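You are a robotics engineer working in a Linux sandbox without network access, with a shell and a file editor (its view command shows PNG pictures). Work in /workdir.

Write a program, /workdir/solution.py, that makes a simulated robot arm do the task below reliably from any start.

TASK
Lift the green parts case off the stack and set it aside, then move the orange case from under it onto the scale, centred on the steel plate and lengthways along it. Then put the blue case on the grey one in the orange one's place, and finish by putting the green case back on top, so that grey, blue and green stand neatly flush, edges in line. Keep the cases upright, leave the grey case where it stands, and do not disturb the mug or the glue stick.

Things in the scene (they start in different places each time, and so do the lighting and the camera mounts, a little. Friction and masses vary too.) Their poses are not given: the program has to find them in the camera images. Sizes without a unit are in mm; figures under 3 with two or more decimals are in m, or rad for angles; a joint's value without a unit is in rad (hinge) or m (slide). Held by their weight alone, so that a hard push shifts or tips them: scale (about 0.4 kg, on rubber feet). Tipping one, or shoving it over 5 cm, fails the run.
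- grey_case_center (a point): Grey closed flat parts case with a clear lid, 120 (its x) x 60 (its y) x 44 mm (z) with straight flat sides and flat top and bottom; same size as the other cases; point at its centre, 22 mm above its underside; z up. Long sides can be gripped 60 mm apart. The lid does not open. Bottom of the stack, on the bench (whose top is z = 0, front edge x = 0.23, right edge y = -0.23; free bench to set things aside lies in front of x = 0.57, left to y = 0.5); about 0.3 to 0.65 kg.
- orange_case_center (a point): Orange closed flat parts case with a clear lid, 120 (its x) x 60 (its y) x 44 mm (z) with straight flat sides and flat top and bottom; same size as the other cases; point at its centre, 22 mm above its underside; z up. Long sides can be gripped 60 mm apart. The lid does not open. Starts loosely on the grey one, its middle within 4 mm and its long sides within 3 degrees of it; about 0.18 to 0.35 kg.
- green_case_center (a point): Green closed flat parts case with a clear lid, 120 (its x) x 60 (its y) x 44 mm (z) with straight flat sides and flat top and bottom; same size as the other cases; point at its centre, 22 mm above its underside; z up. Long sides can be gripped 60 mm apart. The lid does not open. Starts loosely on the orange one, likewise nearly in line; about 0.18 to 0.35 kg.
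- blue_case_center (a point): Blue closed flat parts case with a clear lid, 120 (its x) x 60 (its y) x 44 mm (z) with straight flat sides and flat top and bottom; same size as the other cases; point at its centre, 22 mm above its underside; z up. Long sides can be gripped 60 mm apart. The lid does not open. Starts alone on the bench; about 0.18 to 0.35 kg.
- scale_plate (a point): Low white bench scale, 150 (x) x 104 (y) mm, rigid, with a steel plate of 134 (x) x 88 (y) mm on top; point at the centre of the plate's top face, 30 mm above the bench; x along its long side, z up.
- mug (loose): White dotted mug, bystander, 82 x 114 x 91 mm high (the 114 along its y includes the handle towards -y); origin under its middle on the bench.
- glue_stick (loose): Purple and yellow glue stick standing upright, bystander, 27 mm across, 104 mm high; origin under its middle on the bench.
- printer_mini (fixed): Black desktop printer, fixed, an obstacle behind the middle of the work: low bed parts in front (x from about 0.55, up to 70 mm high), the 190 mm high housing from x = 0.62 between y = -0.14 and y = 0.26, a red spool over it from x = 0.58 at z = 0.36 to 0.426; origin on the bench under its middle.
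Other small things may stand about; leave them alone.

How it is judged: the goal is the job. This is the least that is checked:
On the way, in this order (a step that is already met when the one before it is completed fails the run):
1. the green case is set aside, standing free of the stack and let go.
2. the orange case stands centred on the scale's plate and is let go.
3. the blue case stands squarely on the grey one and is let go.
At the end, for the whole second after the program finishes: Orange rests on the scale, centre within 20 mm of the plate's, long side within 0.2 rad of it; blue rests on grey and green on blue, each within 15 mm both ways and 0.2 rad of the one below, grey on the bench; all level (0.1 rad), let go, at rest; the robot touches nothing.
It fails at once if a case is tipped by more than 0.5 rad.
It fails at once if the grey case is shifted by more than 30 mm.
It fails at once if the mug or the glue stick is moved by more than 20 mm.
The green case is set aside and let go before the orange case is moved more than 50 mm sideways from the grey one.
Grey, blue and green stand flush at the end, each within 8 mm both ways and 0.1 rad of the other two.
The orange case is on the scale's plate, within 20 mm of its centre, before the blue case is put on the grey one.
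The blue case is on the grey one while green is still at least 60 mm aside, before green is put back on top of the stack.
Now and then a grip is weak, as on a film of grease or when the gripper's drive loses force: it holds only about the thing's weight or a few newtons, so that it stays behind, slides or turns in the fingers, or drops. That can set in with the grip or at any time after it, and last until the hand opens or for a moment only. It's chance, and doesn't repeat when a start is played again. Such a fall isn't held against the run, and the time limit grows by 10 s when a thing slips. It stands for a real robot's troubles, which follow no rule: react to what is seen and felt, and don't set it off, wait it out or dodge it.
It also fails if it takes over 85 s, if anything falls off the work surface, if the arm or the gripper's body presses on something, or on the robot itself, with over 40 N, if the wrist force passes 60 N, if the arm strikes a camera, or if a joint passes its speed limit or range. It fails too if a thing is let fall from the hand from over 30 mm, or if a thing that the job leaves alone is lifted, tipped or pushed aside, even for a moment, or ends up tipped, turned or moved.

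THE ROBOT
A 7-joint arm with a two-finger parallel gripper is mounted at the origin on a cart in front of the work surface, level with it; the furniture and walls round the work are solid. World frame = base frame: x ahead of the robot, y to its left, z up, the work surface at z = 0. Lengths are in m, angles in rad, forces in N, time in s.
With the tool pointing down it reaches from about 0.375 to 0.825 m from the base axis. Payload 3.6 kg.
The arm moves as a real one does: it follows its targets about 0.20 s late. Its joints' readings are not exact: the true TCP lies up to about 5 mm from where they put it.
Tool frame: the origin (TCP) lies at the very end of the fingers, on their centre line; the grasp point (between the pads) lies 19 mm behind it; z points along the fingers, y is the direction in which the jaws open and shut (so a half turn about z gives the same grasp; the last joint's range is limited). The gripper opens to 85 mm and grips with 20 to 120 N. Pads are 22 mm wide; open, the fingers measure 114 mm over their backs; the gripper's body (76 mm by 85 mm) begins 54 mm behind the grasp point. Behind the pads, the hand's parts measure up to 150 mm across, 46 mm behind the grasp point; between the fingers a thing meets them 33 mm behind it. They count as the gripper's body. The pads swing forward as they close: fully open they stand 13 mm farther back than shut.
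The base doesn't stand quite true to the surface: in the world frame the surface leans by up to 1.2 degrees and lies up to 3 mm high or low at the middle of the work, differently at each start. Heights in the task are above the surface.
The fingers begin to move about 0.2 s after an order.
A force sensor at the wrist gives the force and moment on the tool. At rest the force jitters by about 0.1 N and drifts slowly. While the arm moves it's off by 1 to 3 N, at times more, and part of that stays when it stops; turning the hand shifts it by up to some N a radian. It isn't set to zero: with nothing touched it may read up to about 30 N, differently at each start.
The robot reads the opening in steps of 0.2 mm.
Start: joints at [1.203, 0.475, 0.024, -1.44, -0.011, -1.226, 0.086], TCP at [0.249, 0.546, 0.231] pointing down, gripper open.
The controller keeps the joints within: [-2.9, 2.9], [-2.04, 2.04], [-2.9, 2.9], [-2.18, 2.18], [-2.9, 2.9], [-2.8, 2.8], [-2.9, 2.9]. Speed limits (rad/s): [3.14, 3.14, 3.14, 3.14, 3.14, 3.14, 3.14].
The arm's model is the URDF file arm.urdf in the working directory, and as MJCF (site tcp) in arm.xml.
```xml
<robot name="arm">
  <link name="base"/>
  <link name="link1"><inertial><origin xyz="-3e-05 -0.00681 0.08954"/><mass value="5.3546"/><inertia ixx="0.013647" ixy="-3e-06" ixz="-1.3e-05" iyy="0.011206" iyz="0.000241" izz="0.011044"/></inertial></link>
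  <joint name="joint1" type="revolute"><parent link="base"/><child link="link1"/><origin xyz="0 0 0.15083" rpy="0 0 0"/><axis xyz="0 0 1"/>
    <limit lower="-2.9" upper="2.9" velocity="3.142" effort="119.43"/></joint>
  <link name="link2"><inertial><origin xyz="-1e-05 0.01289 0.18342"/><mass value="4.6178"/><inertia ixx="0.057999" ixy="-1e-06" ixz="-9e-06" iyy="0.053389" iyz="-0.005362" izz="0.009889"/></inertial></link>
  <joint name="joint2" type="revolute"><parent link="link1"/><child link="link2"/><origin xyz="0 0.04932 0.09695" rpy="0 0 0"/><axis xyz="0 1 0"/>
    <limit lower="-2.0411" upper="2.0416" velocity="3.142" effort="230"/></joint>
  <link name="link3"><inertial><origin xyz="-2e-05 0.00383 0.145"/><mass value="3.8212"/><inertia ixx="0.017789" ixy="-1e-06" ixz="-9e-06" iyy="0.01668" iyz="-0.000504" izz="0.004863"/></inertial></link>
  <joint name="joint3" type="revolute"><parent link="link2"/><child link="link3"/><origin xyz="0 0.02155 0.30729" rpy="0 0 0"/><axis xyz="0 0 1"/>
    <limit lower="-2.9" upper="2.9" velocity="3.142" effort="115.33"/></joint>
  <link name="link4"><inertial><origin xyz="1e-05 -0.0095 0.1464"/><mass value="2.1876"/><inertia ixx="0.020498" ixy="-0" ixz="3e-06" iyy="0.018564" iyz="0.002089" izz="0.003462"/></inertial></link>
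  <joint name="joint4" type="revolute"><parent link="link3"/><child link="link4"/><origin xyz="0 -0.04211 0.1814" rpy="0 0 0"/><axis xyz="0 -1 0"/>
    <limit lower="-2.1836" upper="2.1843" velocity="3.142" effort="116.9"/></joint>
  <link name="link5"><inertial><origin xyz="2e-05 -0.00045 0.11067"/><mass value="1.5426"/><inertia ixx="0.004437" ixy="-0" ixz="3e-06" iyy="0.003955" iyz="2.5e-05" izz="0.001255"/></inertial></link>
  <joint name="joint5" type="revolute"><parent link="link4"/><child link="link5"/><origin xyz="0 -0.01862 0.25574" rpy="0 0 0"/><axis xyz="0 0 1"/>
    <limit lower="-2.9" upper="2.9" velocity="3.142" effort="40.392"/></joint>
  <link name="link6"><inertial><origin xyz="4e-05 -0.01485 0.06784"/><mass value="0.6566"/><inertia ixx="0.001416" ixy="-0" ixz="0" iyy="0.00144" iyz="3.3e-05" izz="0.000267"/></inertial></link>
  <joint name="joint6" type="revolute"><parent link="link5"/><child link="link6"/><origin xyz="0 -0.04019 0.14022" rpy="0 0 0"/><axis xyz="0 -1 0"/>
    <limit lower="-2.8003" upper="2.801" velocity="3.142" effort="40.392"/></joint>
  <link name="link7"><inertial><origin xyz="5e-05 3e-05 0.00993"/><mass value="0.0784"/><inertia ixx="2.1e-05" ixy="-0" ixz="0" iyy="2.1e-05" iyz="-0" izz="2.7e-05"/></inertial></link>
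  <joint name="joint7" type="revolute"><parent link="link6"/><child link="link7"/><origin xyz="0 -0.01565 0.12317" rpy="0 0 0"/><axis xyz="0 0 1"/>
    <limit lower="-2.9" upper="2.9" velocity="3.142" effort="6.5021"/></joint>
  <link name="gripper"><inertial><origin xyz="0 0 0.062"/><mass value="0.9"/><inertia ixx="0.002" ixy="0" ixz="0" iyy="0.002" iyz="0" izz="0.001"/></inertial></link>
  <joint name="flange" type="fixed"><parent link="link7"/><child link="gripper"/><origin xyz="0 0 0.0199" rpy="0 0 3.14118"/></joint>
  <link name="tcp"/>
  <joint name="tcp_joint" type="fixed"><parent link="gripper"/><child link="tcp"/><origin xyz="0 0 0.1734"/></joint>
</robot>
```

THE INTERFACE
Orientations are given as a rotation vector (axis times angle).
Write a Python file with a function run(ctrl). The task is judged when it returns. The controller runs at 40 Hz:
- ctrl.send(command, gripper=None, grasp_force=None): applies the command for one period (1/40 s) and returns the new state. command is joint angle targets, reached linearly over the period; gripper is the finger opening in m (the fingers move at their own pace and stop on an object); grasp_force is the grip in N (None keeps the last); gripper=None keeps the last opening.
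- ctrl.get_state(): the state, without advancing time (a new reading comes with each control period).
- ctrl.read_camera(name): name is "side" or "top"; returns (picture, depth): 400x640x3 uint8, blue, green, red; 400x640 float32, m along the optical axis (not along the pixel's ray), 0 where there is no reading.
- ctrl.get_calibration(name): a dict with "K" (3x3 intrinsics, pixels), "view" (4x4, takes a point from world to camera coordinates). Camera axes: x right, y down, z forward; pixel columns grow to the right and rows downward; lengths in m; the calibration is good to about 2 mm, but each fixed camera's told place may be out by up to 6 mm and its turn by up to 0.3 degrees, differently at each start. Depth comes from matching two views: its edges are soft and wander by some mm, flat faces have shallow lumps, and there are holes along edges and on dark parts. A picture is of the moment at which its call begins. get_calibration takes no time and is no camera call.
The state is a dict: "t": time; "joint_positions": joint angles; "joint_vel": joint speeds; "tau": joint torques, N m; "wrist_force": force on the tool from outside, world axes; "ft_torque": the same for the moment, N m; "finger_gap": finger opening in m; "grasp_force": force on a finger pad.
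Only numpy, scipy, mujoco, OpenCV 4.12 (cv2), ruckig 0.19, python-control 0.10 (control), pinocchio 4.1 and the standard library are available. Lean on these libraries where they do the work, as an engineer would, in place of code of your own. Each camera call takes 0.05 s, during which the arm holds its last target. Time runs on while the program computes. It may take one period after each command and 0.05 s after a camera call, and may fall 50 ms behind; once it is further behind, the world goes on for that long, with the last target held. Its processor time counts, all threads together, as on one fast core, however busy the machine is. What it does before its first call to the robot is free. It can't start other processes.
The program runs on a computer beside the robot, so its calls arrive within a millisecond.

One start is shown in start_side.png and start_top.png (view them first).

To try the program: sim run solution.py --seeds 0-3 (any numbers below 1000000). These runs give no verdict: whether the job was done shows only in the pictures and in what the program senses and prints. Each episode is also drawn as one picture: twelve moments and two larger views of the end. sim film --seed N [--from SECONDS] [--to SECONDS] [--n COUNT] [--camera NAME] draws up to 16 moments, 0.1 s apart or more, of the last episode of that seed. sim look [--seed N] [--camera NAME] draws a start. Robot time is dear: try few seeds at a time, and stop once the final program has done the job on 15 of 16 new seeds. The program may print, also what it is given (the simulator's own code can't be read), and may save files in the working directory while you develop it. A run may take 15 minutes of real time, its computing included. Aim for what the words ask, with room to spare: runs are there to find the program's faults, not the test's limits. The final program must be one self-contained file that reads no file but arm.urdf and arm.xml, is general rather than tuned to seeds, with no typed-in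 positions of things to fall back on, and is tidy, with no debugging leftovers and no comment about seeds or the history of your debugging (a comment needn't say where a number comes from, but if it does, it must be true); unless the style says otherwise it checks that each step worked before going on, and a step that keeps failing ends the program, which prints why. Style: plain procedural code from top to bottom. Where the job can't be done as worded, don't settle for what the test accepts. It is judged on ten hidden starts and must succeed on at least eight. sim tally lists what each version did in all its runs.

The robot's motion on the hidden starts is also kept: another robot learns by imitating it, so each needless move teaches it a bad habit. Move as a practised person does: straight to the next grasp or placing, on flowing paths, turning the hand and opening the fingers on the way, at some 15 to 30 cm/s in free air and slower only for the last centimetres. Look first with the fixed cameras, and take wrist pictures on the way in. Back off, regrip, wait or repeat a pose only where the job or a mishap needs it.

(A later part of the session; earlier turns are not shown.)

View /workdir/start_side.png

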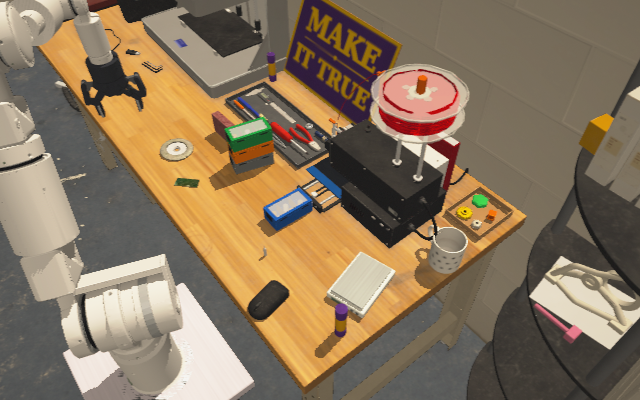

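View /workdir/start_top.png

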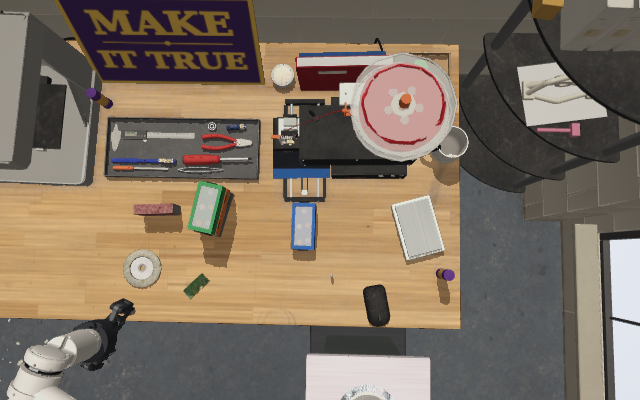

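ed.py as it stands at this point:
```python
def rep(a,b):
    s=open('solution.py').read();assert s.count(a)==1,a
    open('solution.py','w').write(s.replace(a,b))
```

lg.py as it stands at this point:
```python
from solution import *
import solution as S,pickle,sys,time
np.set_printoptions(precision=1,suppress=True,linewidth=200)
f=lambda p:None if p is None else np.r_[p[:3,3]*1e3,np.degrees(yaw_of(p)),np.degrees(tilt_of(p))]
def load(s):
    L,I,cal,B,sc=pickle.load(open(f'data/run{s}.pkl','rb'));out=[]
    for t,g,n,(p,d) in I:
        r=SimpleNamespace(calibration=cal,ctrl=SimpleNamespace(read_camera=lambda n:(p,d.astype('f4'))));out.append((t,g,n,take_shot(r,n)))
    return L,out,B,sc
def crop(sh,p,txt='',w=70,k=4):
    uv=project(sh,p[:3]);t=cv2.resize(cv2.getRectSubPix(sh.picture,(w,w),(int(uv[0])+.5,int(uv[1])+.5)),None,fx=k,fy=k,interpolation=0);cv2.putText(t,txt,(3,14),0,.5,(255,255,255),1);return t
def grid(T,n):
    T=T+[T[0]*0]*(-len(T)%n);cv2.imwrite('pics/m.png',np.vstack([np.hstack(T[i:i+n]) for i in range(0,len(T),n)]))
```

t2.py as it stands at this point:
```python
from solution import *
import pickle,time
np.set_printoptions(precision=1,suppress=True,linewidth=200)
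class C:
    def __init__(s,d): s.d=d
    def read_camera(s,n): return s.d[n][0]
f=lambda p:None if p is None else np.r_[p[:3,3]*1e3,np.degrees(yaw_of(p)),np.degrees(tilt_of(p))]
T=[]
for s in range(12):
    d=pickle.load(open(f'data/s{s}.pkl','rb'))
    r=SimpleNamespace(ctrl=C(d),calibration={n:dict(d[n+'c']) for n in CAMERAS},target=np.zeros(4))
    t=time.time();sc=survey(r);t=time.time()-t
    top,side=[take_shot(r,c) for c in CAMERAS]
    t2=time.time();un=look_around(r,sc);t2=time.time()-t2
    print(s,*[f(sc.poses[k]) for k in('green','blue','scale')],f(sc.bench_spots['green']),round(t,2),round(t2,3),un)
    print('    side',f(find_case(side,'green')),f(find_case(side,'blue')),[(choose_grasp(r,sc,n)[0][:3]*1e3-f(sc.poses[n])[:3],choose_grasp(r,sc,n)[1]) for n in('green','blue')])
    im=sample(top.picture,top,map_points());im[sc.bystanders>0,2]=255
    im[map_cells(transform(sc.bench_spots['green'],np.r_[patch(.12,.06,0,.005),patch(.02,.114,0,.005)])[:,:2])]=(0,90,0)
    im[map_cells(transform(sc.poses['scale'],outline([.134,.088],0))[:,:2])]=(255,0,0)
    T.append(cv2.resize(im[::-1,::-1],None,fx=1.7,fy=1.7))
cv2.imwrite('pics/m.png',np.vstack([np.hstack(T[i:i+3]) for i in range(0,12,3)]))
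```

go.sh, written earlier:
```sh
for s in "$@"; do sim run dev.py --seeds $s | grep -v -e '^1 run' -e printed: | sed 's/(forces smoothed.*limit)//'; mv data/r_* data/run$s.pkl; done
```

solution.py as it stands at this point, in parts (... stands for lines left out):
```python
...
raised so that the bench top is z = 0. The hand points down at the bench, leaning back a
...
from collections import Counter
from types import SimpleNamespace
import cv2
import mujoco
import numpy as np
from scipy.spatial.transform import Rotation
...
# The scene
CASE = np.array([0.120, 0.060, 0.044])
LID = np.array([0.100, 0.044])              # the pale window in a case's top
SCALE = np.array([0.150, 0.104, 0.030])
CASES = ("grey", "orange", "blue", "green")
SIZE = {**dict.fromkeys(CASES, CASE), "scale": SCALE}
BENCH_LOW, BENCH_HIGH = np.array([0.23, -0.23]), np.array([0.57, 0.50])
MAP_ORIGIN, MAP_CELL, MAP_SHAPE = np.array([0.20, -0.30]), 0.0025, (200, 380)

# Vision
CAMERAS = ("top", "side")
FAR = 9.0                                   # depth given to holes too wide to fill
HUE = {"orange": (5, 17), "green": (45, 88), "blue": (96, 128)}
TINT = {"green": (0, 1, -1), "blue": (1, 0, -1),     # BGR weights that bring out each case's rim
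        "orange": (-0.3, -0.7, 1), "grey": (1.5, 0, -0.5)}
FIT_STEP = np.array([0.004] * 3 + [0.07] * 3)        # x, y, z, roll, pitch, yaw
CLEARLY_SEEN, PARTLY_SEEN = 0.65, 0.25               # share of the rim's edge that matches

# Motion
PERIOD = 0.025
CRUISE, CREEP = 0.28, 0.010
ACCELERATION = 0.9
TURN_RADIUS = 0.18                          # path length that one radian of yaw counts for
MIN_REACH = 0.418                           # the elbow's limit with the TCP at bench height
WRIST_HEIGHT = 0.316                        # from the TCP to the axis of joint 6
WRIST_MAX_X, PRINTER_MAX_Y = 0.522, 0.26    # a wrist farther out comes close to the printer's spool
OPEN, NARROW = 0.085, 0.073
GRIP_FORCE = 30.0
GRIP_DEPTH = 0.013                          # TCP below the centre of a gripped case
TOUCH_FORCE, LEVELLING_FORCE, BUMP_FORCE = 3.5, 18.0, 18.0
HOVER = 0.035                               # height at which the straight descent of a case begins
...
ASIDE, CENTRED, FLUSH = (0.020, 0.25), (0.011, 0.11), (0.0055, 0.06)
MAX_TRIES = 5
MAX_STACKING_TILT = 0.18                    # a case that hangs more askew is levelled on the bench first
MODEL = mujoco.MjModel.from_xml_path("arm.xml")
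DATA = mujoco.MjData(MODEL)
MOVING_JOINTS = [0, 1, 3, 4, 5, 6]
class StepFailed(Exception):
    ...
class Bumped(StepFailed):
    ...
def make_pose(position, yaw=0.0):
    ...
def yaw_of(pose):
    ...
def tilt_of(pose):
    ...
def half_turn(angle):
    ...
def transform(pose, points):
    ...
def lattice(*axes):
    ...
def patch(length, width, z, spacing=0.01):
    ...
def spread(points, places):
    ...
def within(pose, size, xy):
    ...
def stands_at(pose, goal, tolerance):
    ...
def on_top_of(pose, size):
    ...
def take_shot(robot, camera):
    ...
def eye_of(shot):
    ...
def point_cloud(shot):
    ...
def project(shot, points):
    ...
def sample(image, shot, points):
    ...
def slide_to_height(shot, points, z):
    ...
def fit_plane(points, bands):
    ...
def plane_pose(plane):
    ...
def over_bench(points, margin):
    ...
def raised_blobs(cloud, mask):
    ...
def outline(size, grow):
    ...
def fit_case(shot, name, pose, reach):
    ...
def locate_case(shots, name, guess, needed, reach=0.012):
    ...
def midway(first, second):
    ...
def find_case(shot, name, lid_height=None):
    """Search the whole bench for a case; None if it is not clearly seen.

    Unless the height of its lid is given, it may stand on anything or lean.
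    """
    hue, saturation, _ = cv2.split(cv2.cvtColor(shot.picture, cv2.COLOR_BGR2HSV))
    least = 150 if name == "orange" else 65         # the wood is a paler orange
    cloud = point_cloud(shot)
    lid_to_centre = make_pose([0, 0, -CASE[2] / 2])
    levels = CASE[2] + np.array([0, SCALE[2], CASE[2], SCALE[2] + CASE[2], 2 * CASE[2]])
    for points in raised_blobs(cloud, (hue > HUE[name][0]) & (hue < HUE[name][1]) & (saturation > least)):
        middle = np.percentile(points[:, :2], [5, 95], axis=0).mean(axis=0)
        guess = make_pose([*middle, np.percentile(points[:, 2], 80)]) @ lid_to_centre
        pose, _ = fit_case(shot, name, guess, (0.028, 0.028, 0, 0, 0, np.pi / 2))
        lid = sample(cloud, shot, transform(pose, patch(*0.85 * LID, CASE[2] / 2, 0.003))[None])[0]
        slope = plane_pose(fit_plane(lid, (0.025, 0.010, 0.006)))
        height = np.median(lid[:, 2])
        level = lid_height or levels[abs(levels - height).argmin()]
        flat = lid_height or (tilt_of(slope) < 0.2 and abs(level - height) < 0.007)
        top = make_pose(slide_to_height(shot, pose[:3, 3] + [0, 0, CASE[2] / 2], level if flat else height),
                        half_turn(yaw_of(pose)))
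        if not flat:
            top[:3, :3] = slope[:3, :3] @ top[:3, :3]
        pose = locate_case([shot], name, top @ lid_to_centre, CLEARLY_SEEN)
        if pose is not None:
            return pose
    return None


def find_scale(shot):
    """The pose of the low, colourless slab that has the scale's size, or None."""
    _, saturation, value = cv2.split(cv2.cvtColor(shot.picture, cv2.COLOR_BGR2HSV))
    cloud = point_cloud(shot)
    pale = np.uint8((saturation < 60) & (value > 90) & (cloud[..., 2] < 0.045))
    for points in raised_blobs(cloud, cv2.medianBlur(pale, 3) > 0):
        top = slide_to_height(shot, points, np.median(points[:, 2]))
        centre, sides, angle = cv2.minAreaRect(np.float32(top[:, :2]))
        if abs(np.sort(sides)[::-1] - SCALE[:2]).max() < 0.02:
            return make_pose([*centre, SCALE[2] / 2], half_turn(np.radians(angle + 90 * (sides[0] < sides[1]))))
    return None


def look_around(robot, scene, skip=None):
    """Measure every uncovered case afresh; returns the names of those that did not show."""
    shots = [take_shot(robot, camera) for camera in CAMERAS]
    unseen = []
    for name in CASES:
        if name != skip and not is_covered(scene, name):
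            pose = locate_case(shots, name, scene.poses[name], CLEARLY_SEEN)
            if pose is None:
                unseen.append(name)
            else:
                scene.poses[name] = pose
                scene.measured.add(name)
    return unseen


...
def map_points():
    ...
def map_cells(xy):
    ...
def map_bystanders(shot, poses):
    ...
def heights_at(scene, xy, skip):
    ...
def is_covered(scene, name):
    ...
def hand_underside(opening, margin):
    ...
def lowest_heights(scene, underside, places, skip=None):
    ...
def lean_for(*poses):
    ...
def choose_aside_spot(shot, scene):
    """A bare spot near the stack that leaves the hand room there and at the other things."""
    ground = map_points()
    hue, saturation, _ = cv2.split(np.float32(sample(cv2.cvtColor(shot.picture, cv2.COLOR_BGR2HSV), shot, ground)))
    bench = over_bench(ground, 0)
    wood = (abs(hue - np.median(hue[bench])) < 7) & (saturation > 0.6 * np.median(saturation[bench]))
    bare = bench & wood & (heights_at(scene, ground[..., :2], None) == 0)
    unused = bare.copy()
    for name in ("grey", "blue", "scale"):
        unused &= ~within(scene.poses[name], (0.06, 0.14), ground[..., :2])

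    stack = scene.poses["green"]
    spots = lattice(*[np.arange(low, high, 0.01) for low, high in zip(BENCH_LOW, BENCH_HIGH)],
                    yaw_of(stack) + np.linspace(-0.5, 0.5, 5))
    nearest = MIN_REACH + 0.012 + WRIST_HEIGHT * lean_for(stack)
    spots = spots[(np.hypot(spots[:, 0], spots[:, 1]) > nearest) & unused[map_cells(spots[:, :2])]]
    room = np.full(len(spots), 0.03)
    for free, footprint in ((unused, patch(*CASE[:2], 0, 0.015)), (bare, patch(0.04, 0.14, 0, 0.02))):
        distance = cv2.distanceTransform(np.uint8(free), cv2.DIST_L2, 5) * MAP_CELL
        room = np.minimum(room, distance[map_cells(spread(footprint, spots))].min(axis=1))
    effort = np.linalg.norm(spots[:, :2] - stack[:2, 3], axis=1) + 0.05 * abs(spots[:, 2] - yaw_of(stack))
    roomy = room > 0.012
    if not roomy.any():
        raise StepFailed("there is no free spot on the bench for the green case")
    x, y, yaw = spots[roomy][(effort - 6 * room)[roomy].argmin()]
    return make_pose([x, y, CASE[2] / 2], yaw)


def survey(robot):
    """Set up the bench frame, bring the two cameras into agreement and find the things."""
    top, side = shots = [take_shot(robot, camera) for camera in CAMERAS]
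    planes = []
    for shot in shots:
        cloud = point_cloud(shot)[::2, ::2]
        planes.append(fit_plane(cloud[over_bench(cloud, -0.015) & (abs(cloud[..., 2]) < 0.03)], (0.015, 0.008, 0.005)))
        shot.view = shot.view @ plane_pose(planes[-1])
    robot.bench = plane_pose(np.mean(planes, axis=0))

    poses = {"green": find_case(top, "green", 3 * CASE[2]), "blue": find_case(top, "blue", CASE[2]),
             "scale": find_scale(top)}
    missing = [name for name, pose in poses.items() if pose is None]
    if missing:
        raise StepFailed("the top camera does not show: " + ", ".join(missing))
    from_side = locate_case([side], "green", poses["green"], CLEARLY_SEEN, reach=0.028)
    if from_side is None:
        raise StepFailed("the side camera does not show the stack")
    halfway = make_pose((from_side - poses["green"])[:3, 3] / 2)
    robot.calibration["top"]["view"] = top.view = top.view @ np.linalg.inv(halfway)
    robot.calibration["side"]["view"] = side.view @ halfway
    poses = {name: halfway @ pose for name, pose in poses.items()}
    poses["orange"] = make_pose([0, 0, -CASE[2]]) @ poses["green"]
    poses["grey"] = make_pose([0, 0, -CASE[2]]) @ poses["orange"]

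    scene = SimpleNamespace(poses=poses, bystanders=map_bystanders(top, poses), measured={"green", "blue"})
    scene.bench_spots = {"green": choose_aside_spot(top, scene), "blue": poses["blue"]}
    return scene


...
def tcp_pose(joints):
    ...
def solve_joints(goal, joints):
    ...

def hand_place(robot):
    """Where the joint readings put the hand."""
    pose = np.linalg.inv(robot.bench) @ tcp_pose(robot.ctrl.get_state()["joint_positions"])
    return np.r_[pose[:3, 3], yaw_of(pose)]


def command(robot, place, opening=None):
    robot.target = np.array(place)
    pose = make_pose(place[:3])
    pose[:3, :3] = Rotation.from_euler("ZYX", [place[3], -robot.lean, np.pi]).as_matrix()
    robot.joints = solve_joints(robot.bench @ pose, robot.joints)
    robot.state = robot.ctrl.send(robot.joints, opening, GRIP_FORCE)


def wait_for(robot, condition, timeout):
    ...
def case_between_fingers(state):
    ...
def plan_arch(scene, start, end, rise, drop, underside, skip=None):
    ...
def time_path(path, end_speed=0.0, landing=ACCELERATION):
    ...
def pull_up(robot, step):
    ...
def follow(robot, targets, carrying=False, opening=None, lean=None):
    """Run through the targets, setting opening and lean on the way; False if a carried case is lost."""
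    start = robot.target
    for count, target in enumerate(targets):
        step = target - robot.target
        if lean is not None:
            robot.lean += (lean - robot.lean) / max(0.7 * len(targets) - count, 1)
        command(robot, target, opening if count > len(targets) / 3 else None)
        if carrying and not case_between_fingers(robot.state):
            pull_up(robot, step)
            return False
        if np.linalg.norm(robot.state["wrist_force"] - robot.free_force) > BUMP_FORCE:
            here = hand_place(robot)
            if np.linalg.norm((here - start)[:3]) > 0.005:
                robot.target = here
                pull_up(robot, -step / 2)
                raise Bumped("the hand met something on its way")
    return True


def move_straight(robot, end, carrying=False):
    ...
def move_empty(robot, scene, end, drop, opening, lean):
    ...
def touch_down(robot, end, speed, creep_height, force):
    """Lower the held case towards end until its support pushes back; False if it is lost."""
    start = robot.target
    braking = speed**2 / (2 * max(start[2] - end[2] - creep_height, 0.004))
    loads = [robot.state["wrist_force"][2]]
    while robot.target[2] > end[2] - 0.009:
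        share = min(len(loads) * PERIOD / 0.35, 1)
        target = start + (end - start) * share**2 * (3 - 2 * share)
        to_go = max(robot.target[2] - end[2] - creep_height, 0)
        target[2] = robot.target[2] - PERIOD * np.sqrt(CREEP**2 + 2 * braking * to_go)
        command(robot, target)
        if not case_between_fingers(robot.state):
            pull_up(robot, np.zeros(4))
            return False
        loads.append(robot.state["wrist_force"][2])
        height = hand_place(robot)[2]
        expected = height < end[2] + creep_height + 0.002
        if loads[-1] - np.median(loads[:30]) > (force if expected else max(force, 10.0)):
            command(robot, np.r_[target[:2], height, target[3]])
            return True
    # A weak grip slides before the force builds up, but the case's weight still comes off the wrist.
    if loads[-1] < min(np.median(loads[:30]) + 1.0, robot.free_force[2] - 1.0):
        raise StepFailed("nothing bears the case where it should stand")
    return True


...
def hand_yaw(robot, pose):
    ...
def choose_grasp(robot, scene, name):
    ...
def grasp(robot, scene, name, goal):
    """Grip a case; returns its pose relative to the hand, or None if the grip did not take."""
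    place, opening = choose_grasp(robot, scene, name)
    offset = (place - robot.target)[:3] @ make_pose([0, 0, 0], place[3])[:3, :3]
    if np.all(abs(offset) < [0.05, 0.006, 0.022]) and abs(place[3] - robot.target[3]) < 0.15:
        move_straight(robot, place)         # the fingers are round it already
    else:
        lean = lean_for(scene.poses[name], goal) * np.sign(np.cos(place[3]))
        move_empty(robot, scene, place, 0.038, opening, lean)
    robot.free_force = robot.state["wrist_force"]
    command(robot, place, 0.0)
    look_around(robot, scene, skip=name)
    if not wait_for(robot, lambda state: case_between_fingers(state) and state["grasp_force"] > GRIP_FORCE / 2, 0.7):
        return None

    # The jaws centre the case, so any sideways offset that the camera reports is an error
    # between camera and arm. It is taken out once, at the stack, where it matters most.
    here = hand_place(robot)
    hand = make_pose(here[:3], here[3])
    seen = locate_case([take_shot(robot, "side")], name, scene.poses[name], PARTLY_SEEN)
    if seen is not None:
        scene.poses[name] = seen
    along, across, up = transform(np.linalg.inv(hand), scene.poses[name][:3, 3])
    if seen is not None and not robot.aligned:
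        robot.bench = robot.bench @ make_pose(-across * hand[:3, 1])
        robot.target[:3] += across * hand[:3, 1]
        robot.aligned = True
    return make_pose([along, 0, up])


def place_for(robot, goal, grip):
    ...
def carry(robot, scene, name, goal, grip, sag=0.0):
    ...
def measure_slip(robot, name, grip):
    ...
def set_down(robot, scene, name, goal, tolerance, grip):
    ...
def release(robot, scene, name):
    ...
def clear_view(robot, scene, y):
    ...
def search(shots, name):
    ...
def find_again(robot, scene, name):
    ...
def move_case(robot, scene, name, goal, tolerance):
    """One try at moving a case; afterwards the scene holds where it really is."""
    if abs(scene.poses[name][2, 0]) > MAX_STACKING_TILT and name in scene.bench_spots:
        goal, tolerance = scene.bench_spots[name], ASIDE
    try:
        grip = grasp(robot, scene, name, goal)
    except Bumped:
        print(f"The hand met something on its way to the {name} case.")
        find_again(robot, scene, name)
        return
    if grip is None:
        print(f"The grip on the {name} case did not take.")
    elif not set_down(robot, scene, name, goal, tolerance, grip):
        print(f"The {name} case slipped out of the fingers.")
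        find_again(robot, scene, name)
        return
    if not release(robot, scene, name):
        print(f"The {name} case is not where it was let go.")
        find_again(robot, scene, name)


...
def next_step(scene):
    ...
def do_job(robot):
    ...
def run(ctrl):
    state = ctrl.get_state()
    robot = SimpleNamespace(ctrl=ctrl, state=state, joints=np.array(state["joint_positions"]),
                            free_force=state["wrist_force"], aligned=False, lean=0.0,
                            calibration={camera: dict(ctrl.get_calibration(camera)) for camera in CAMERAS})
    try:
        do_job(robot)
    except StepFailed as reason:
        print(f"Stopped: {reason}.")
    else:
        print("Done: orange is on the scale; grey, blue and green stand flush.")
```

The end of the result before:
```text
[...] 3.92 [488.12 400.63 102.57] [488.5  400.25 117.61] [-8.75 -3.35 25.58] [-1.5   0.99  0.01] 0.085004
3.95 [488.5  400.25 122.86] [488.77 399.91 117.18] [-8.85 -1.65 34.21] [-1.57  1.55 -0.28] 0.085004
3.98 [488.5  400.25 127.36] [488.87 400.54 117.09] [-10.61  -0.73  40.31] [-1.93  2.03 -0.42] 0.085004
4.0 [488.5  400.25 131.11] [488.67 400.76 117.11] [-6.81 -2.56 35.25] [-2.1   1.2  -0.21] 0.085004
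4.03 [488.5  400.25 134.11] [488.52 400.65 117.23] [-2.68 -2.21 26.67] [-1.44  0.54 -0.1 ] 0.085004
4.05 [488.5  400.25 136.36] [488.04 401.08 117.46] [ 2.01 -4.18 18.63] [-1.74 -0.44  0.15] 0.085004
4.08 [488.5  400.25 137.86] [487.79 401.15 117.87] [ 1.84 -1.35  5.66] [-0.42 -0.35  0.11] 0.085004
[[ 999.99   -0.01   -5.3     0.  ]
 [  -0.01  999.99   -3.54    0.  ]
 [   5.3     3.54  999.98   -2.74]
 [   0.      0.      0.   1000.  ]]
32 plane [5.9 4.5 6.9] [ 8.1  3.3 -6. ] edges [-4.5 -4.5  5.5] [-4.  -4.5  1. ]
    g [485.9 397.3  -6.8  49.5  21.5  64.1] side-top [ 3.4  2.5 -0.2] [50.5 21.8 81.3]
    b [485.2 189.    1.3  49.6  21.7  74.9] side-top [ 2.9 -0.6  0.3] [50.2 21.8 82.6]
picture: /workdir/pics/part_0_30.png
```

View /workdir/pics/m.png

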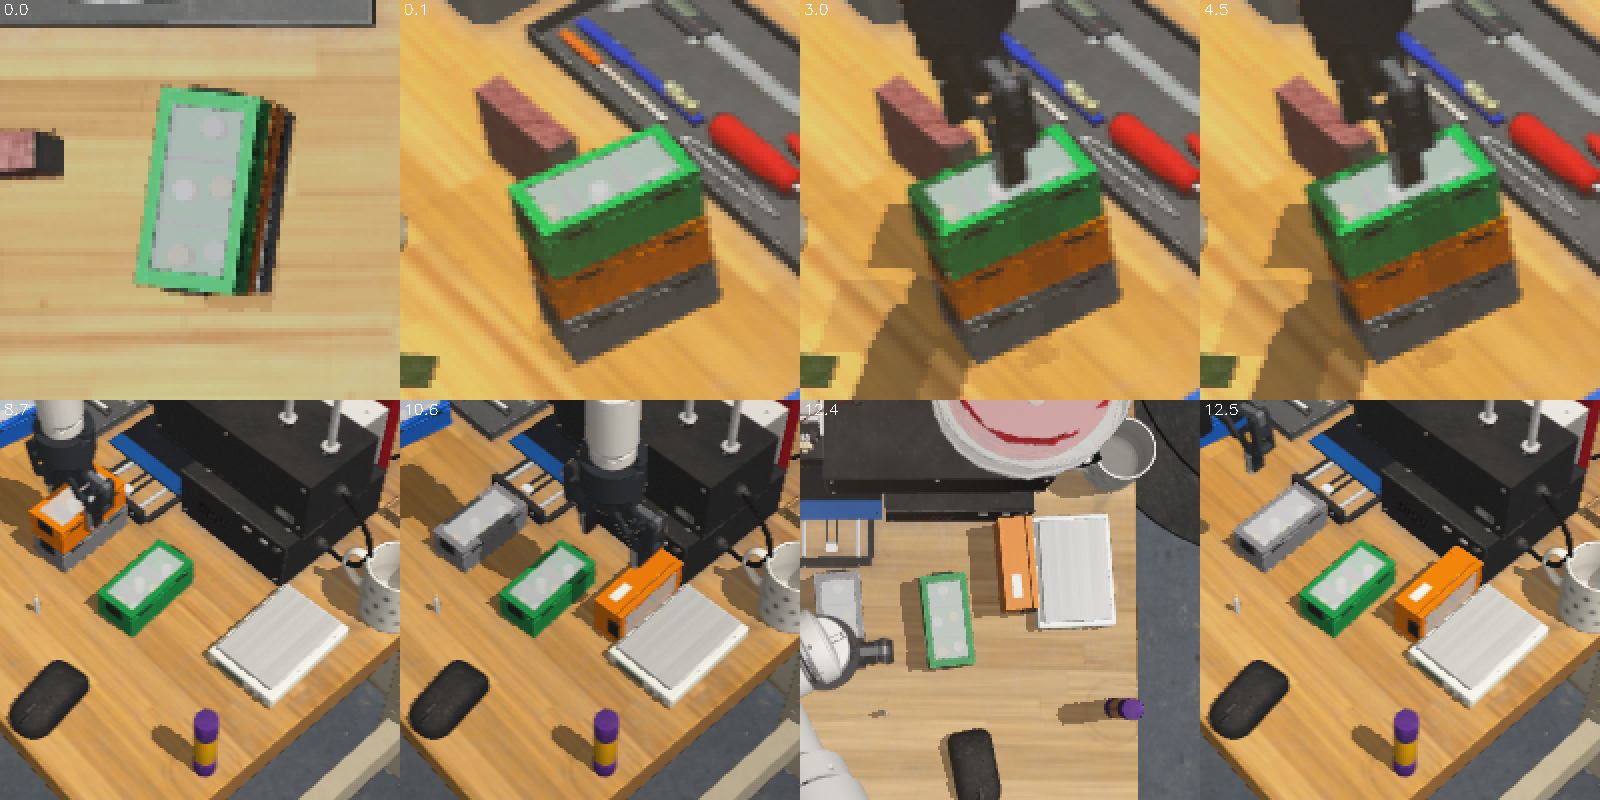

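```bash
cd /workdir; python - <<'E'
from ed import rep
rep('''def look_around(''','''def find_right_edge(shot):
    """The y at which the wood of the bench top ends on the right."""
    warmth = np.float32(shot.picture[..., 2]) - shot.picture[..., 0]
    xs, ys = np.linspace(BENCH_LOW[0] + 0.02, BENCH_HIGH[0], 120), BENCH_LOW[1] + np.arange(-0.03, 0.025, 0.0005)
    strip = sample(warmth, shot, lattice(xs, ys, [0]).reshape(len(xs), -1, 3))
    rise = np.maximum(strip[:, 6:] - strip[:, :-6], 0).mean(axis=0)
    return ys[3 + rise.argmax()]


def look_around(''')
E
cat > t8.py <<'E'
from lg import *
R=[]
for s in (0,1,4,6,20,21,22,23,24,30,31,32):
  L,I,B,sc=load(s);o=np.nan
  for x,y in zip(L,L[1:]):
    if y[0]=='carry':o=(y[1]-x[1])[1]*1e3;break
  e=find_right_edge(I[0][3])*1e3;print(s,round(o,1),round(e,1),round(find_right_edge(I[1][3])*1e3,1),round(e-o,1));R.append((o,e-o))
print(np.nanmean(R,0),np.nanstd(R,0))
E
python t8.py
```

```text
0 4.3 -233.0 -233.5 -237.3
1 3.2 -237.5 -234.0 -240.7
4 1.5 -231.0 -237.0 -232.5
6 2.2 -235.5 -235.5 -237.7
20 -3.5 -241.0 -254.0 -237.5
21 5.3 -232.5 -233.0 -237.8
22 0.3 -238.5 -237.0 -238.8
23 2.7 -234.5 -237.5 -237.2
24 1.8 -237.0 -235.5 -238.8
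30 0.3 -239.0 -250.5 -239.3
31 0.5 -237.5 -237.5 -238.0
32 nan -223.0 -230.5 nan
[   1.7 -237.8] [2.3 1.9]
```

```bash
cd /workdir; python - <<'E'
from ed import rep
rep('MAP_ORIGIN, MAP_CELL, MAP_SHAPE =','RIGHT_EDGE = -0.238                         # y of the bench\'s visible right edge, measured against the arm\nMAP_ORIGIN, MAP_CELL, MAP_SHAPE =')
rep('BENCH_LOW[1] + np.arange(-0.03, 0.025, 0.0005)','RIGHT_EDGE + np.arange(-0.03, 0.03, 0.0005)')
rep('''    halfway = make_pose((from_side - poses["green"])[:3, 3] / 2)
    robot.calibration["top"]["view"] = top.view = top.view @ np.linalg.inv(halfway)
    robot.calibration["side"]["view"] = side.view @ halfway
    poses = {name: halfway @ pose for name, pose in poses.items()}
''','''
    # Split the cameras' disagreement. In y, where the jaws have little room, also trust the bench's edge.
    disagreement = (from_side - poses["green"])[:3, 3]
    correction = disagreement / 2
    correction[1] += np.clip(0.75 * (RIGHT_EDGE - find_right_edge(top) - correction[1]), -0.011, 0.011)
    robot.calibration["top"]["view"] = top.view = top.view @ make_pose(-correction)
    robot.calibration["side"]["view"] = side.view @ make_pose(disagreement - correction)
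    poses = {name: make_pose(correction) @ pose for name, pose in poses.items()}
''')
rep('''        robot.bench = robot.bench @ make_pose(-across * hand[:3, 1])
        robot.target[:3] += across * hand[:3, 1]
''','''        realign(robot, across)
''')
rep('''def command(''','''def realign(robot, across):
    """Take note that the hand is that much farther along the jaws' axis than the joints say."""
    shift = across * make_pose([0, 0, 0], robot.target[3])[:3, 1]
    robot.bench = robot.bench @ make_pose(-shift)
    robot.target[:3] += shift


def command(''')
rep('''        step = target - robot.target
''','''        step = target - robot.target
        moments.append(robot.state["ft_torque"])
''')
rep('''    start = robot.target
    for count''','''    start, moments = robot.target, []
    for count''')
rep('''                robot.target = here
''','''                robot.bump_moment = robot.state["ft_torque"] - np.median(moments[-8:], axis=0)
                robot.target = here
''')
rep('aligned=False, lean=0.0,','bump_moment=np.zeros(3), aligned=False, lean=0.0,')
rep('''on its way to the {name} case.")
''','''on its way to the {name} case.")
        roll = robot.bump_moment @ make_pose([0, 0, 0], robot.target[3])[:3, 0]
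        if abs(roll) > 0.3:                 # one finger landed on the case: aim farther to that side
            realign(robot, -0.007 * np.sign(roll))
            robot.aligned = False
''')
rep('''    roomy = room > 0.012''','''    for name in ("blue", "scale"):          # keep out from under the cases that are carried later
        lane = np.linspace(stack[:2, 3], scene.poses[name][:2, 3], 20)
        effort += np.maximum(0.12 - np.linalg.norm(spots[:, None, :2] - lane, axis=2).min(axis=1), 0)
    roomy = room > 0.012''')
rep('''TINT = {"green": (0, 1, -1), "blue": (1, 0, -1),     #''','''TINT = {"green": (-0.1, 1, -1), "blue": (1, -0.1, -1),    #''')
E
python t2.py | grep -v side | cut -c1-150; bash go.sh 32 33
echo '{"drop":[[2,1.1]]}' > cfg.json; bash go.sh 24
echo '{"drop":[[3,0.75],[5,1.25]]}' > cfg.json; bash go.sh 3; echo '{}' > cfg.json
```

View /workdir/pics/m.png

```text
0 [503.8 -92.1 110.  -17.6   0. ] [475.8 121.3  22.   16.2   0. ] [484.1 378.   15.  -14.5   0. ] [360. 250.  22. -18.   0.] 0.15 0.016 []
1 [474.2 142.7 110.   17.    0. ] [508.7 406.5  22.    1.    0. ] [ 511.6 -147.5   15.    -1.7    0. ] [370.  250.   22.   17.2   0. ] 0.11 0.015 []
2 [474.3 149.8 110.  -17.6   0. ] [501.  403.6  22.   15.8   0. ] [ 487.9 -116.5   15.   -15.9    0. ] [350.  260.   22.  -17.6   0. ] 0.11 0.015 []
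3 [469.8 146.7 110.   -0.6   0. ] [485.8 370.1  22.    0.    0. ] [ 530.3 -143.    15.   -12.     0. ] [350.  250.   22.   -0.4   0. ] 0.11 0.015 []
4 [526.6 370.6 110.  -10.6   0. ] [462.2 126.   22.    5.4   0. ] [484.2 -80.8  15.  -11.3   0. ] [420.  260.   22.  -10.8   0. ] 0.12 0.014 []
5 [464.6 164.4 110.   -3.    0. ] [490.3 373.3  22.    0.4   0. ] [ 486.4 -127.    15.    10.2    0. ] [430.   50.   22.   -3.2   0. ] 0.1 0.014 []
6 [544.4 -89.8 110.   15.4   0. ] [478.6 137.4  22.  -17.4   0. ] [512.6 406.5  15.  -12.7   0. ] [460.   10.   22.   15.6   0. ] 0.1 0.014 []
7 [479.4 158.6 110.   -4.2   0. ] [503.1 384.5  22.   17.6   0. ] [529.5 -85.5  15.    1.5   0. ] [360.  270.   22.   -4.4   0. ] 0.11 0.015 []
8 [ 481.  -118.4  110.     1.4    0. ] [471.1 125.9  22.    9.4   0. ] [526.7 384.4  15.   -4.8   0. ] [430.    0.   22.    1.6   0. ] 0.11 0.014 []
9 [476.2 144.9 110.   -0.2   0. ] [493.9 387.2  22.   10.    0. ] [514.5 -98.3  15.    1.7   0. ] [360.  260.   22.   -0.4   0. ] 0.11 0.014 []
10 [ 508.5 -119.7  110.   -10.2    0. ] [470.9 146.6  22.   -7.    0. ] [508.8 384.8  15.    5.8   0. ] [430.   20.   22.  -10.4   0. ] 0.1 0.015 []
11 [464.9 146.5 110.    6.    0. ] [519.2 364.1  22.   -9.2   0. ] [523.8 -92.5  15.   11.1   0. ] [350. 260.  22.   6.   0.] 0.11 0.015 []
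seed 32: ran (29.35 s, 0.23 s of it while the program computed)
  peaks : {'wrist_N': 12.03, 'joint_speed': 0.26}
    0.2 survey [488.9 388.8  -6.8] [487.2 179.6   1.6] [ 538.2 -115.4    7.6] [370.  300.   -6.8]
    3.1 grasp green [-1.  -0.7 12.3  0.4  0. ] 0.69 F 10
    6.1 move_case sag 0.1 tilt 0.00 q0.62 dz 0.1 F 13 err [-0.4 -2.   0.   0.4  0. ] 0.62
    8.5 grasp orange [-1.4 -1.4 12.4 -0.1  0. ] 0.75 F 11
    The orange case slipped out of the fingers.
    9.9 find_again [488.2 386.5  66.   -7.6   0. ]
    9.9 move_case   F 11 err [ 17.2 504.   14.  -15.3   0. ] 0.84
    11.7 grasp orange [-1.2 -1.8 12.3 -1.2  0. ] 0.72 F 11
    15.5 move_case sag 0.0 tilt 0.00 q0.53 dz 2.5 F 8 err [ 3.2 -4.   0.   0.   0. ] 0.59
    18.3 grasp blue [-0.8 -2.9 12.3 -0.9  0. ] 0.59 F 6
    21.6 move_case sag 0.8 tilt 0.00 q0.69 dz -0.8 F 4 err [-2.  -0.4  0.   0.4  0. ] 0.59
    24.0 grasp green [-1.4 -2.4 12.4  0.4  0. ] 0.62 F 10
    27.1 move_case sag 0.0 tilt 0.00 q0.62 dz -0.0 F 4 err [0.  0.4 0.  0.  0. ] 0.66
    Done: orange is on the scale; grey, blue and green stand flush.
    27.9 end [-0.4  0.4 -0.4] [-0.7 -0.2  0.2] [ 3.4 -1.6 -0.8]
seed 32 drawn, picture: /workdir/pics/film_30_32.png
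seed 33: ran (27.25 s, 0.2 s of it while the program computed)
  peaks : {'wrist_N': 14.47, 'joint_speed': 0.19}
    0.2 survey [461.9 152.9  -2.4] [ 478.7 -146.2   -3.6] [516.1 390.6   3.3] [350.  270.   -2.4]
    3.6 grasp green [-0.6 -0.3 12.5 -0.6  0. ] 0.59 F 9
    6.6 move_case sag 0.0 tilt 0.00 q0.62 dz 0.0 F 15 err [-0.  -0.8  0.  -0.4  0. ] 0.62
    9.0 grasp orange [-0.4 -0.7 12.5 -0.8  0. ] 0.59 F 3
    12.3 move_case sag 2.3 tilt 0.00 q0.62 dz 0.1 F 4 err [-0.4 -0.8  0.  -0.8  0. ] 0.59
    16.0 grasp blue [-0.2  1.5 12.5 -0.   0. ] 0.56 F 3
    19.5 move_case sag 1.0 tilt 0.00 q0.62 dz 0.1 F 8 err [-0.8  0.4  0.  -0.4  0. ] 0.59
    21.9 grasp green [ 0.  -0.8 12.5 -0.5  0. ] 0.62 F 5
    25.0 move_case sag 0.0 tilt 0.00 q0.59 dz -0.1 F 7 err [0.  0.4 0.  0.  0. ] 0.62
    Done: orange is on the scale; grey, blue and green stand flush.
    25.9 end [-1.6  0.4 -0.4] [-0.9  0.6 -0.2] [-0.4  0.8  0.2]
seed 33 drawn, picture: /workdir/pics/film_31_33.png
seed 24: ran (15.27 s, 0.14 s of it while the program computed)
  peaks : {'wrist_N': 15.77, 'joint_speed': 0.2}
    0.2 survey [483.9 -93.3 -14.8] [465.8 170.2 -11.6] [493.9 395.9  -8.1] [430.   50.  -14.8]
    4.4 grasp green [-0.1  0.  12.4 -1.1  0. ] 0.56 F 5
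    7.4 move_case sag 1.0 tilt 0.00 q0.62 dz -0.3 F 16 err [-0.4 -0.4  0.   0.   0. ] 0.62
    9.8 grasp orange [-0.3  0.  12.5 -0.8  0. ] 0.56 F 6
    The orange case slipped out of the fingers.
    13.8 clear_view
    Stopped: the orange case is nowhere to be seen standing upright.
    13.9 end [-84.7 248.9   3.2] [-89.2 125.1   0. ] [  57.6 -487.1   -6.3]
seed 24 drawn, picture: /workdir/pics/film_32_24.png
seed 3: ran (21.68 s, 0.21 s of it while the program computed)
  peaks : {'wrist_N': 17.54, 'joint_speed': 0.18}
    0.2 survey [469.7 146.6  -0.4] [485.4 370.7   0. ] [ 530.3 -143.1  -12. ] [350.  250.   -0.4]
    3.6 grasp green [-0.  -0.2 12.4 -0.1  0. ] 0.56 F 4
    6.8 move_case sag 2.4 tilt 0.00 q0.59 dz 0.3 F 18 err [-0.  -2.   0.  -0.4  0. ] 0.62
    9.1 grasp orange [-0.8 -1.3 12.5 -0.4  0. ] 0.59 F 9
    12.6 move_case sag 0.0 tilt 0.00 q0.53 dz -0.7 F 9 err [1.2 1.6 0.  0.4 0. ] 0.56
    16.2 grasp blue [-0.1 -2.4 12.4  0.3  0. ] 0.62 F 5
    The blue case slipped out of the fingers.
    20.1 clear_view
    20.3 find_again [470.6 208.   22.   -2.4   0. ]
    20.3 move_case   F 8 err [  5.6  63.6 -44.   -5.6   0. ] 1.0
    Stopped: the fingers cannot get round the blue case where it lies.
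    20.3 end [ 3.8 66.4 -3.8] [-118.2  109.3   -3.8] [2.  0.6 0.2]
seed 3 drawn, picture: /workdir/pics/film_33_3.png
```

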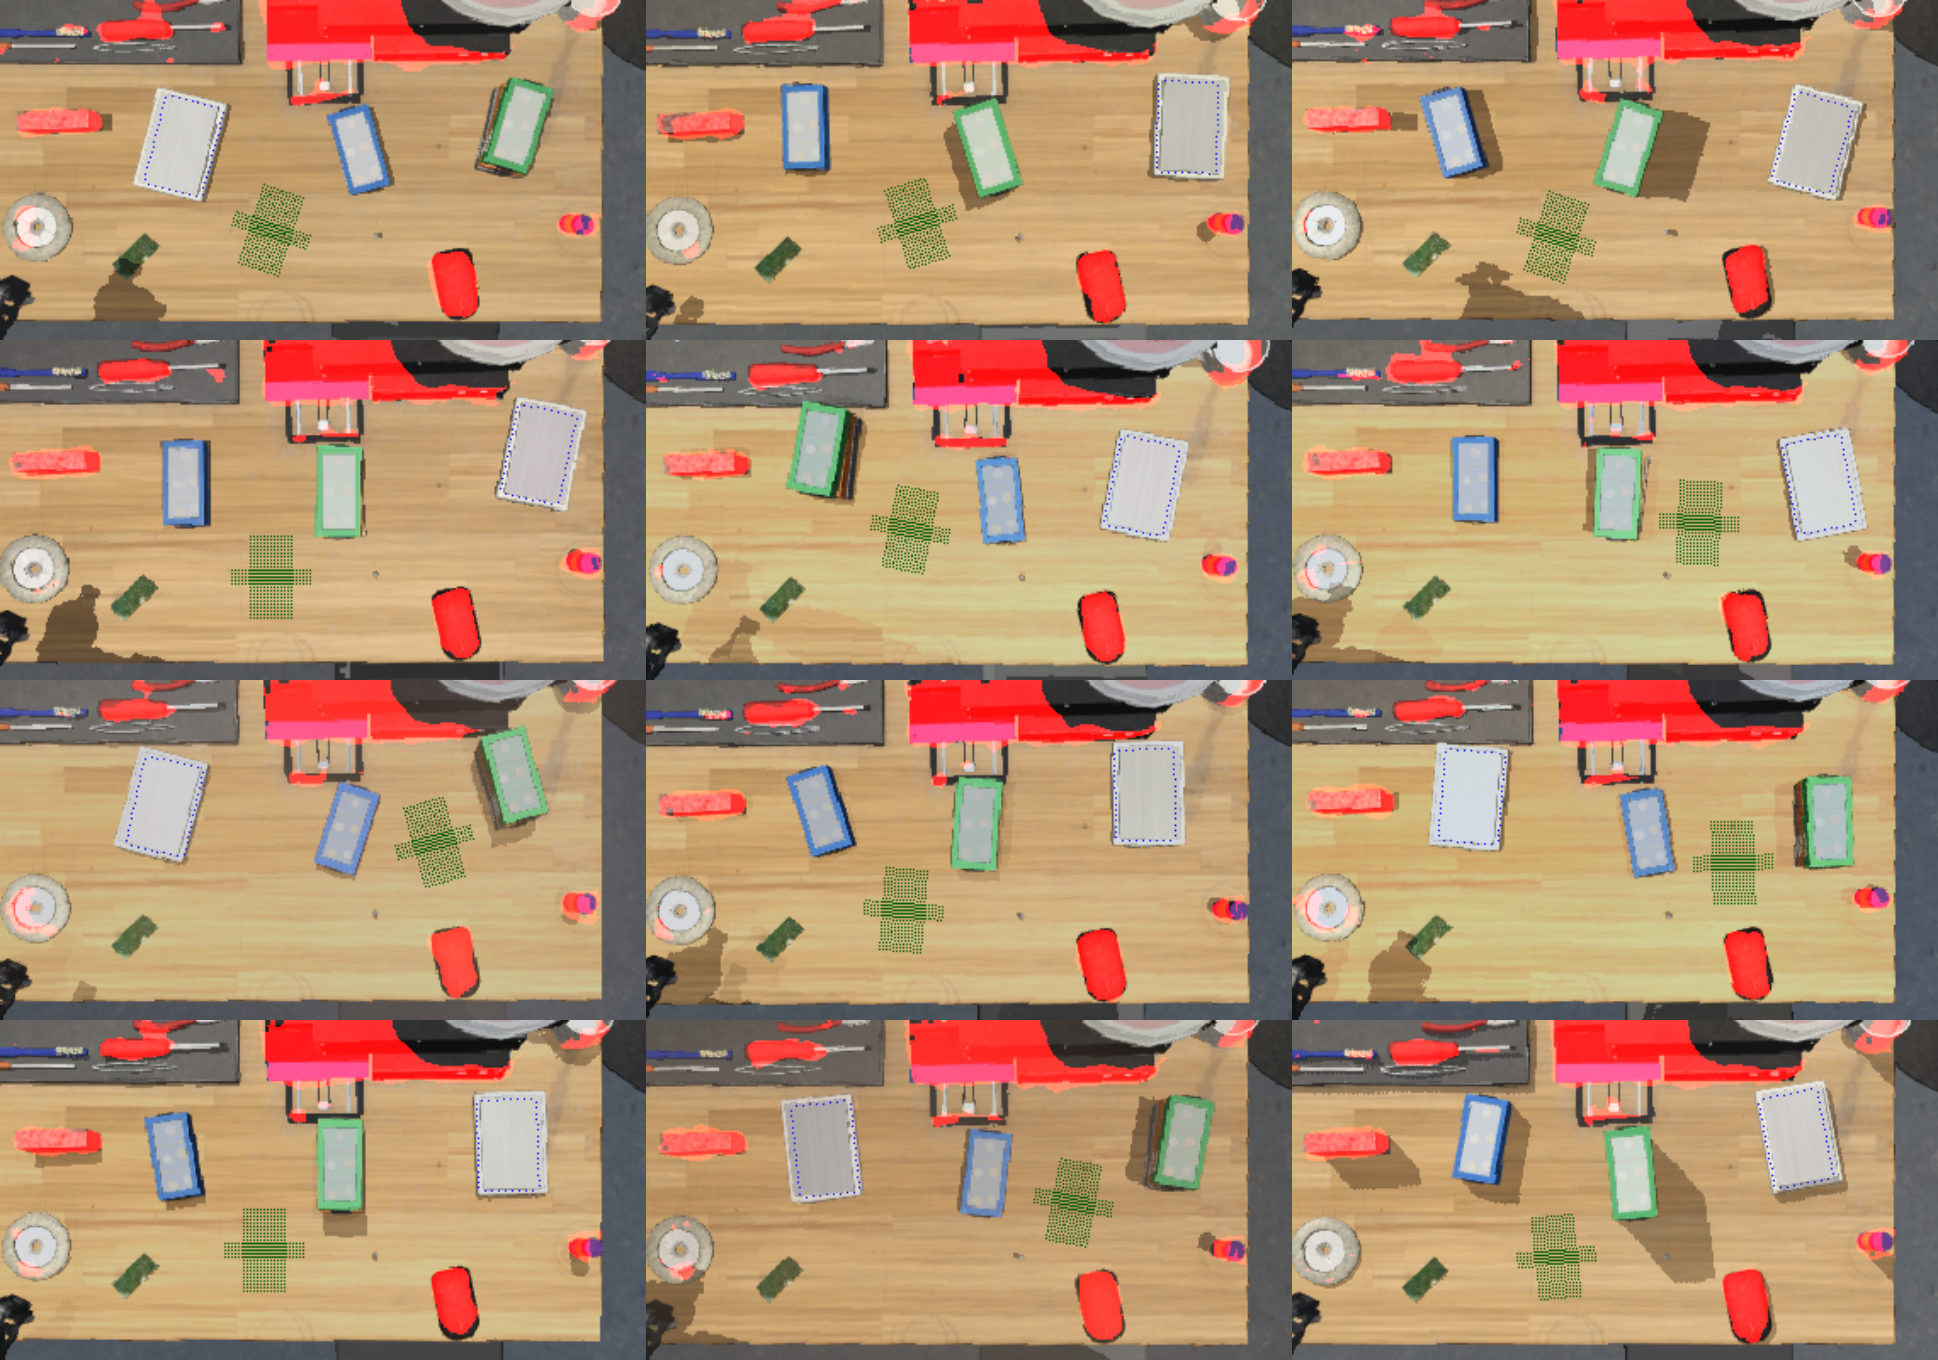

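```bash
cd /workdir; cat > t9.py <<'E'
from lg import *
T=[]
for s in sys.argv[1:]:
    L,I,B,sc=load(s);T+=[crop(sh,np.array([.47,.17,.04]),f'{t:.1f}',240,2) for t,g,n,sh in I[-3:]]
grid(T,3)
E
python t9.py 24 3
```

View /workdir/pics/m.png

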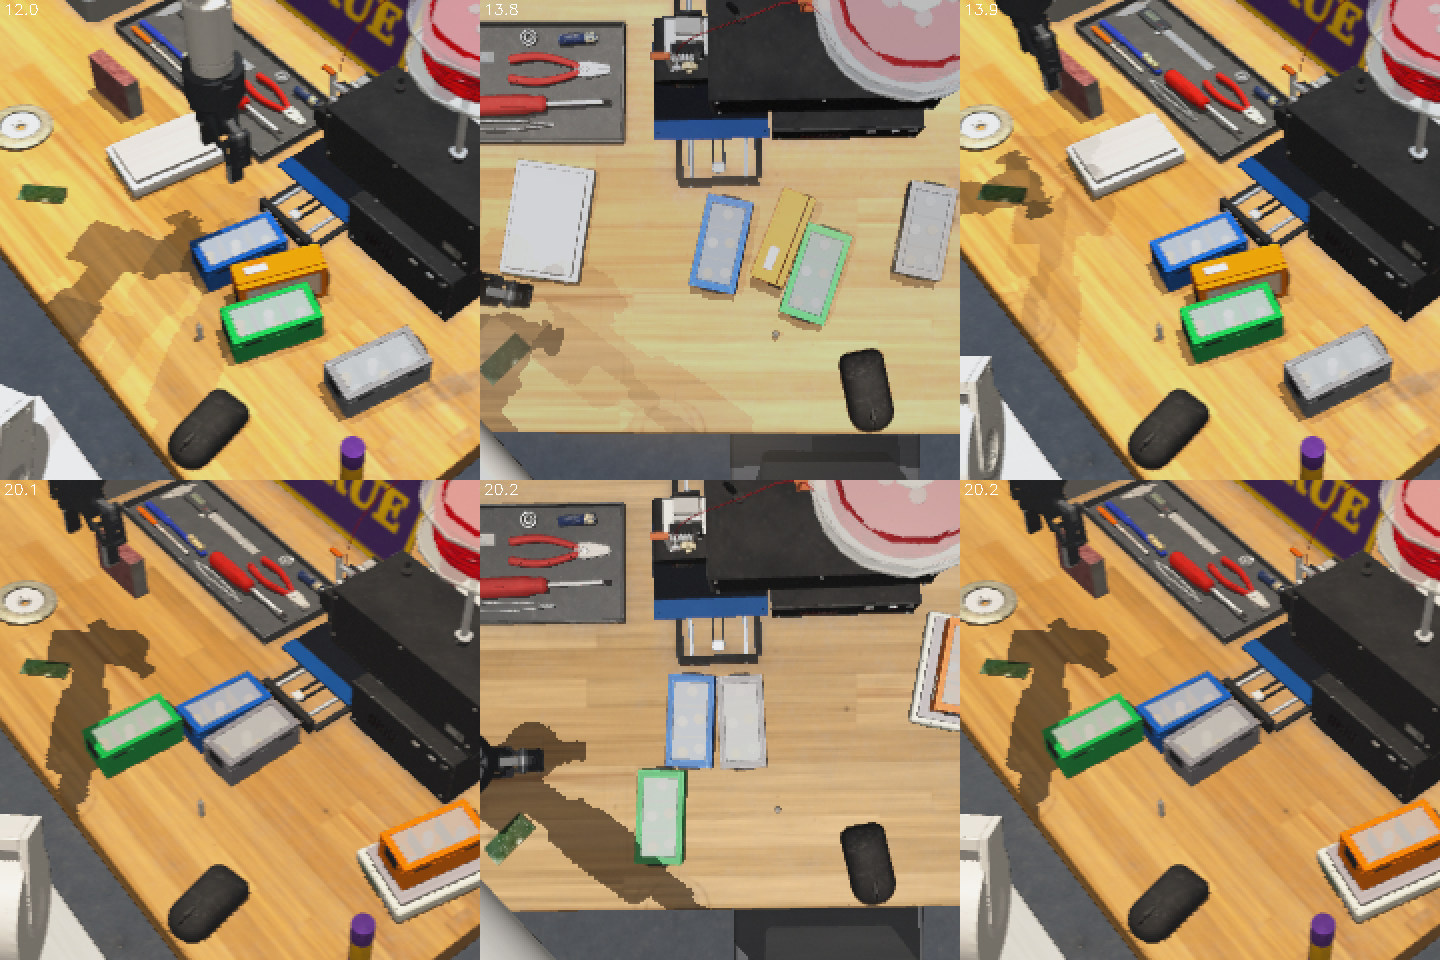

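```bash
cd /workdir; cat > t10.py <<'E'
from lg import *
from collections import Counter
c=Counter()
for s in (0,1,4,6,20,21,22,23,24,30,31,32,33,3):
    L,I,B,sc=load(s);g=find_case(I[0][3],'green',.132)
    K={'orange':[make_pose([0,0,-.044])@g,on_top_of(sc.poses['scale'],SCALE)],'green':[g,sc.bench_spots['green']],'blue':[sc.bench_spots['blue'],make_pose([0,0,-.044])@g]}
    for i,(t,tag,n,sh) in enumerate(I):
        if not(n=='top' or I[i-1][2]=='top'):continue
        for nm,ps in K.items():
            for p in ps:
                p=locate_case([sh],nm,p,.9)
                if p is None:continue
                r=find_case(sh,nm);k='miss' if r is None else 'ok' if stands_at(r,p,(.003,.03)) else 'off'
                c[nm,n,k]+=1
                if k=='off':print(s,round(t,1),nm,n,f(r)-f(p))
print(sorted(c.items()))
E
python t10.py; python - <<'E'
from ed import rep
rep('"orange": (5, 17)','"orange": (5, 28)')
rep('''    least = 150 if name == "orange" else 65         # the wood is a paler orange
    cloud = point_cloud(shot)
''','''    cloud = point_cloud(shot)
    coloured = (hue > HUE[name][0]) & (hue < HUE[name][1]) & (saturation > 55)
''')
rep('(hue > HUE[name][0]) & (hue < HUE[name][1]) & (saturation > least))','coloured & (cloud[..., 2] > 0.8 * CASE[2]))')
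E
echo; python t10.py; python t2.py | grep -vc side
```

```text
6 22.7 orange side [ 1.9  4.3 -6.8  1.7  7.6]
31 0.1 blue side [ 2.6  4.3 -7.   2.3  6.2]
[(('blue', 'side', 'miss'), 2), (('blue', 'side', 'off'), 1), (('blue', 'side', 'ok'), 73), (('blue', 'top', 'ok'), 81), (('green', 'side', 'ok'), 78), (('green', 'top', 'ok'), 61), (('orange', 'side', 'miss'), 1), (('orange', 'side', 'off'), 1), (('orange', 'side', 'ok'), 69), (('orange', 'top', 'miss'), 9), (('orange', 'top', 'ok'), 69)]

6 22.7 orange side [ 1.8  4.3 -6.8  2.1  7.4]
30 3.1 blue top [19.1 -1.9  0.  -0.8  0. ]
30 6.2 blue top [18.9 -1.8  0.  -0.8  0. ]
[(('blue', 'side', 'miss'), 6), (('blue', 'side', 'ok'), 70), (('blue', 'top', 'miss'), 5), (('blue', 'top', 'off'), 2), (('blue', 'top', 'ok'), 74), (('green', 'side', 'ok'), 78), (('green', 'top', 'ok'), 61), (('orange', 'side', 'miss'), 2), (('orange', 'side', 'off'), 1), (('orange', 'side', 'ok'), 68), (('orange', 'top', 'miss'), 2), (('orange', 'top', 'ok'), 76)]
10
Traceback (most recent call last):
  File "/workdir/t2.py", line 12, in <module>
    t=time.time();sc=survey(r);t=time.time()-t
                     ~~~~~~^^^
  File "/workdir/solution.py", line 416, in survey
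    raise StepFailed("the top camera does not show: " + ", ".join(missing))
solution.StepFailed: the top camera does not show: blue
```

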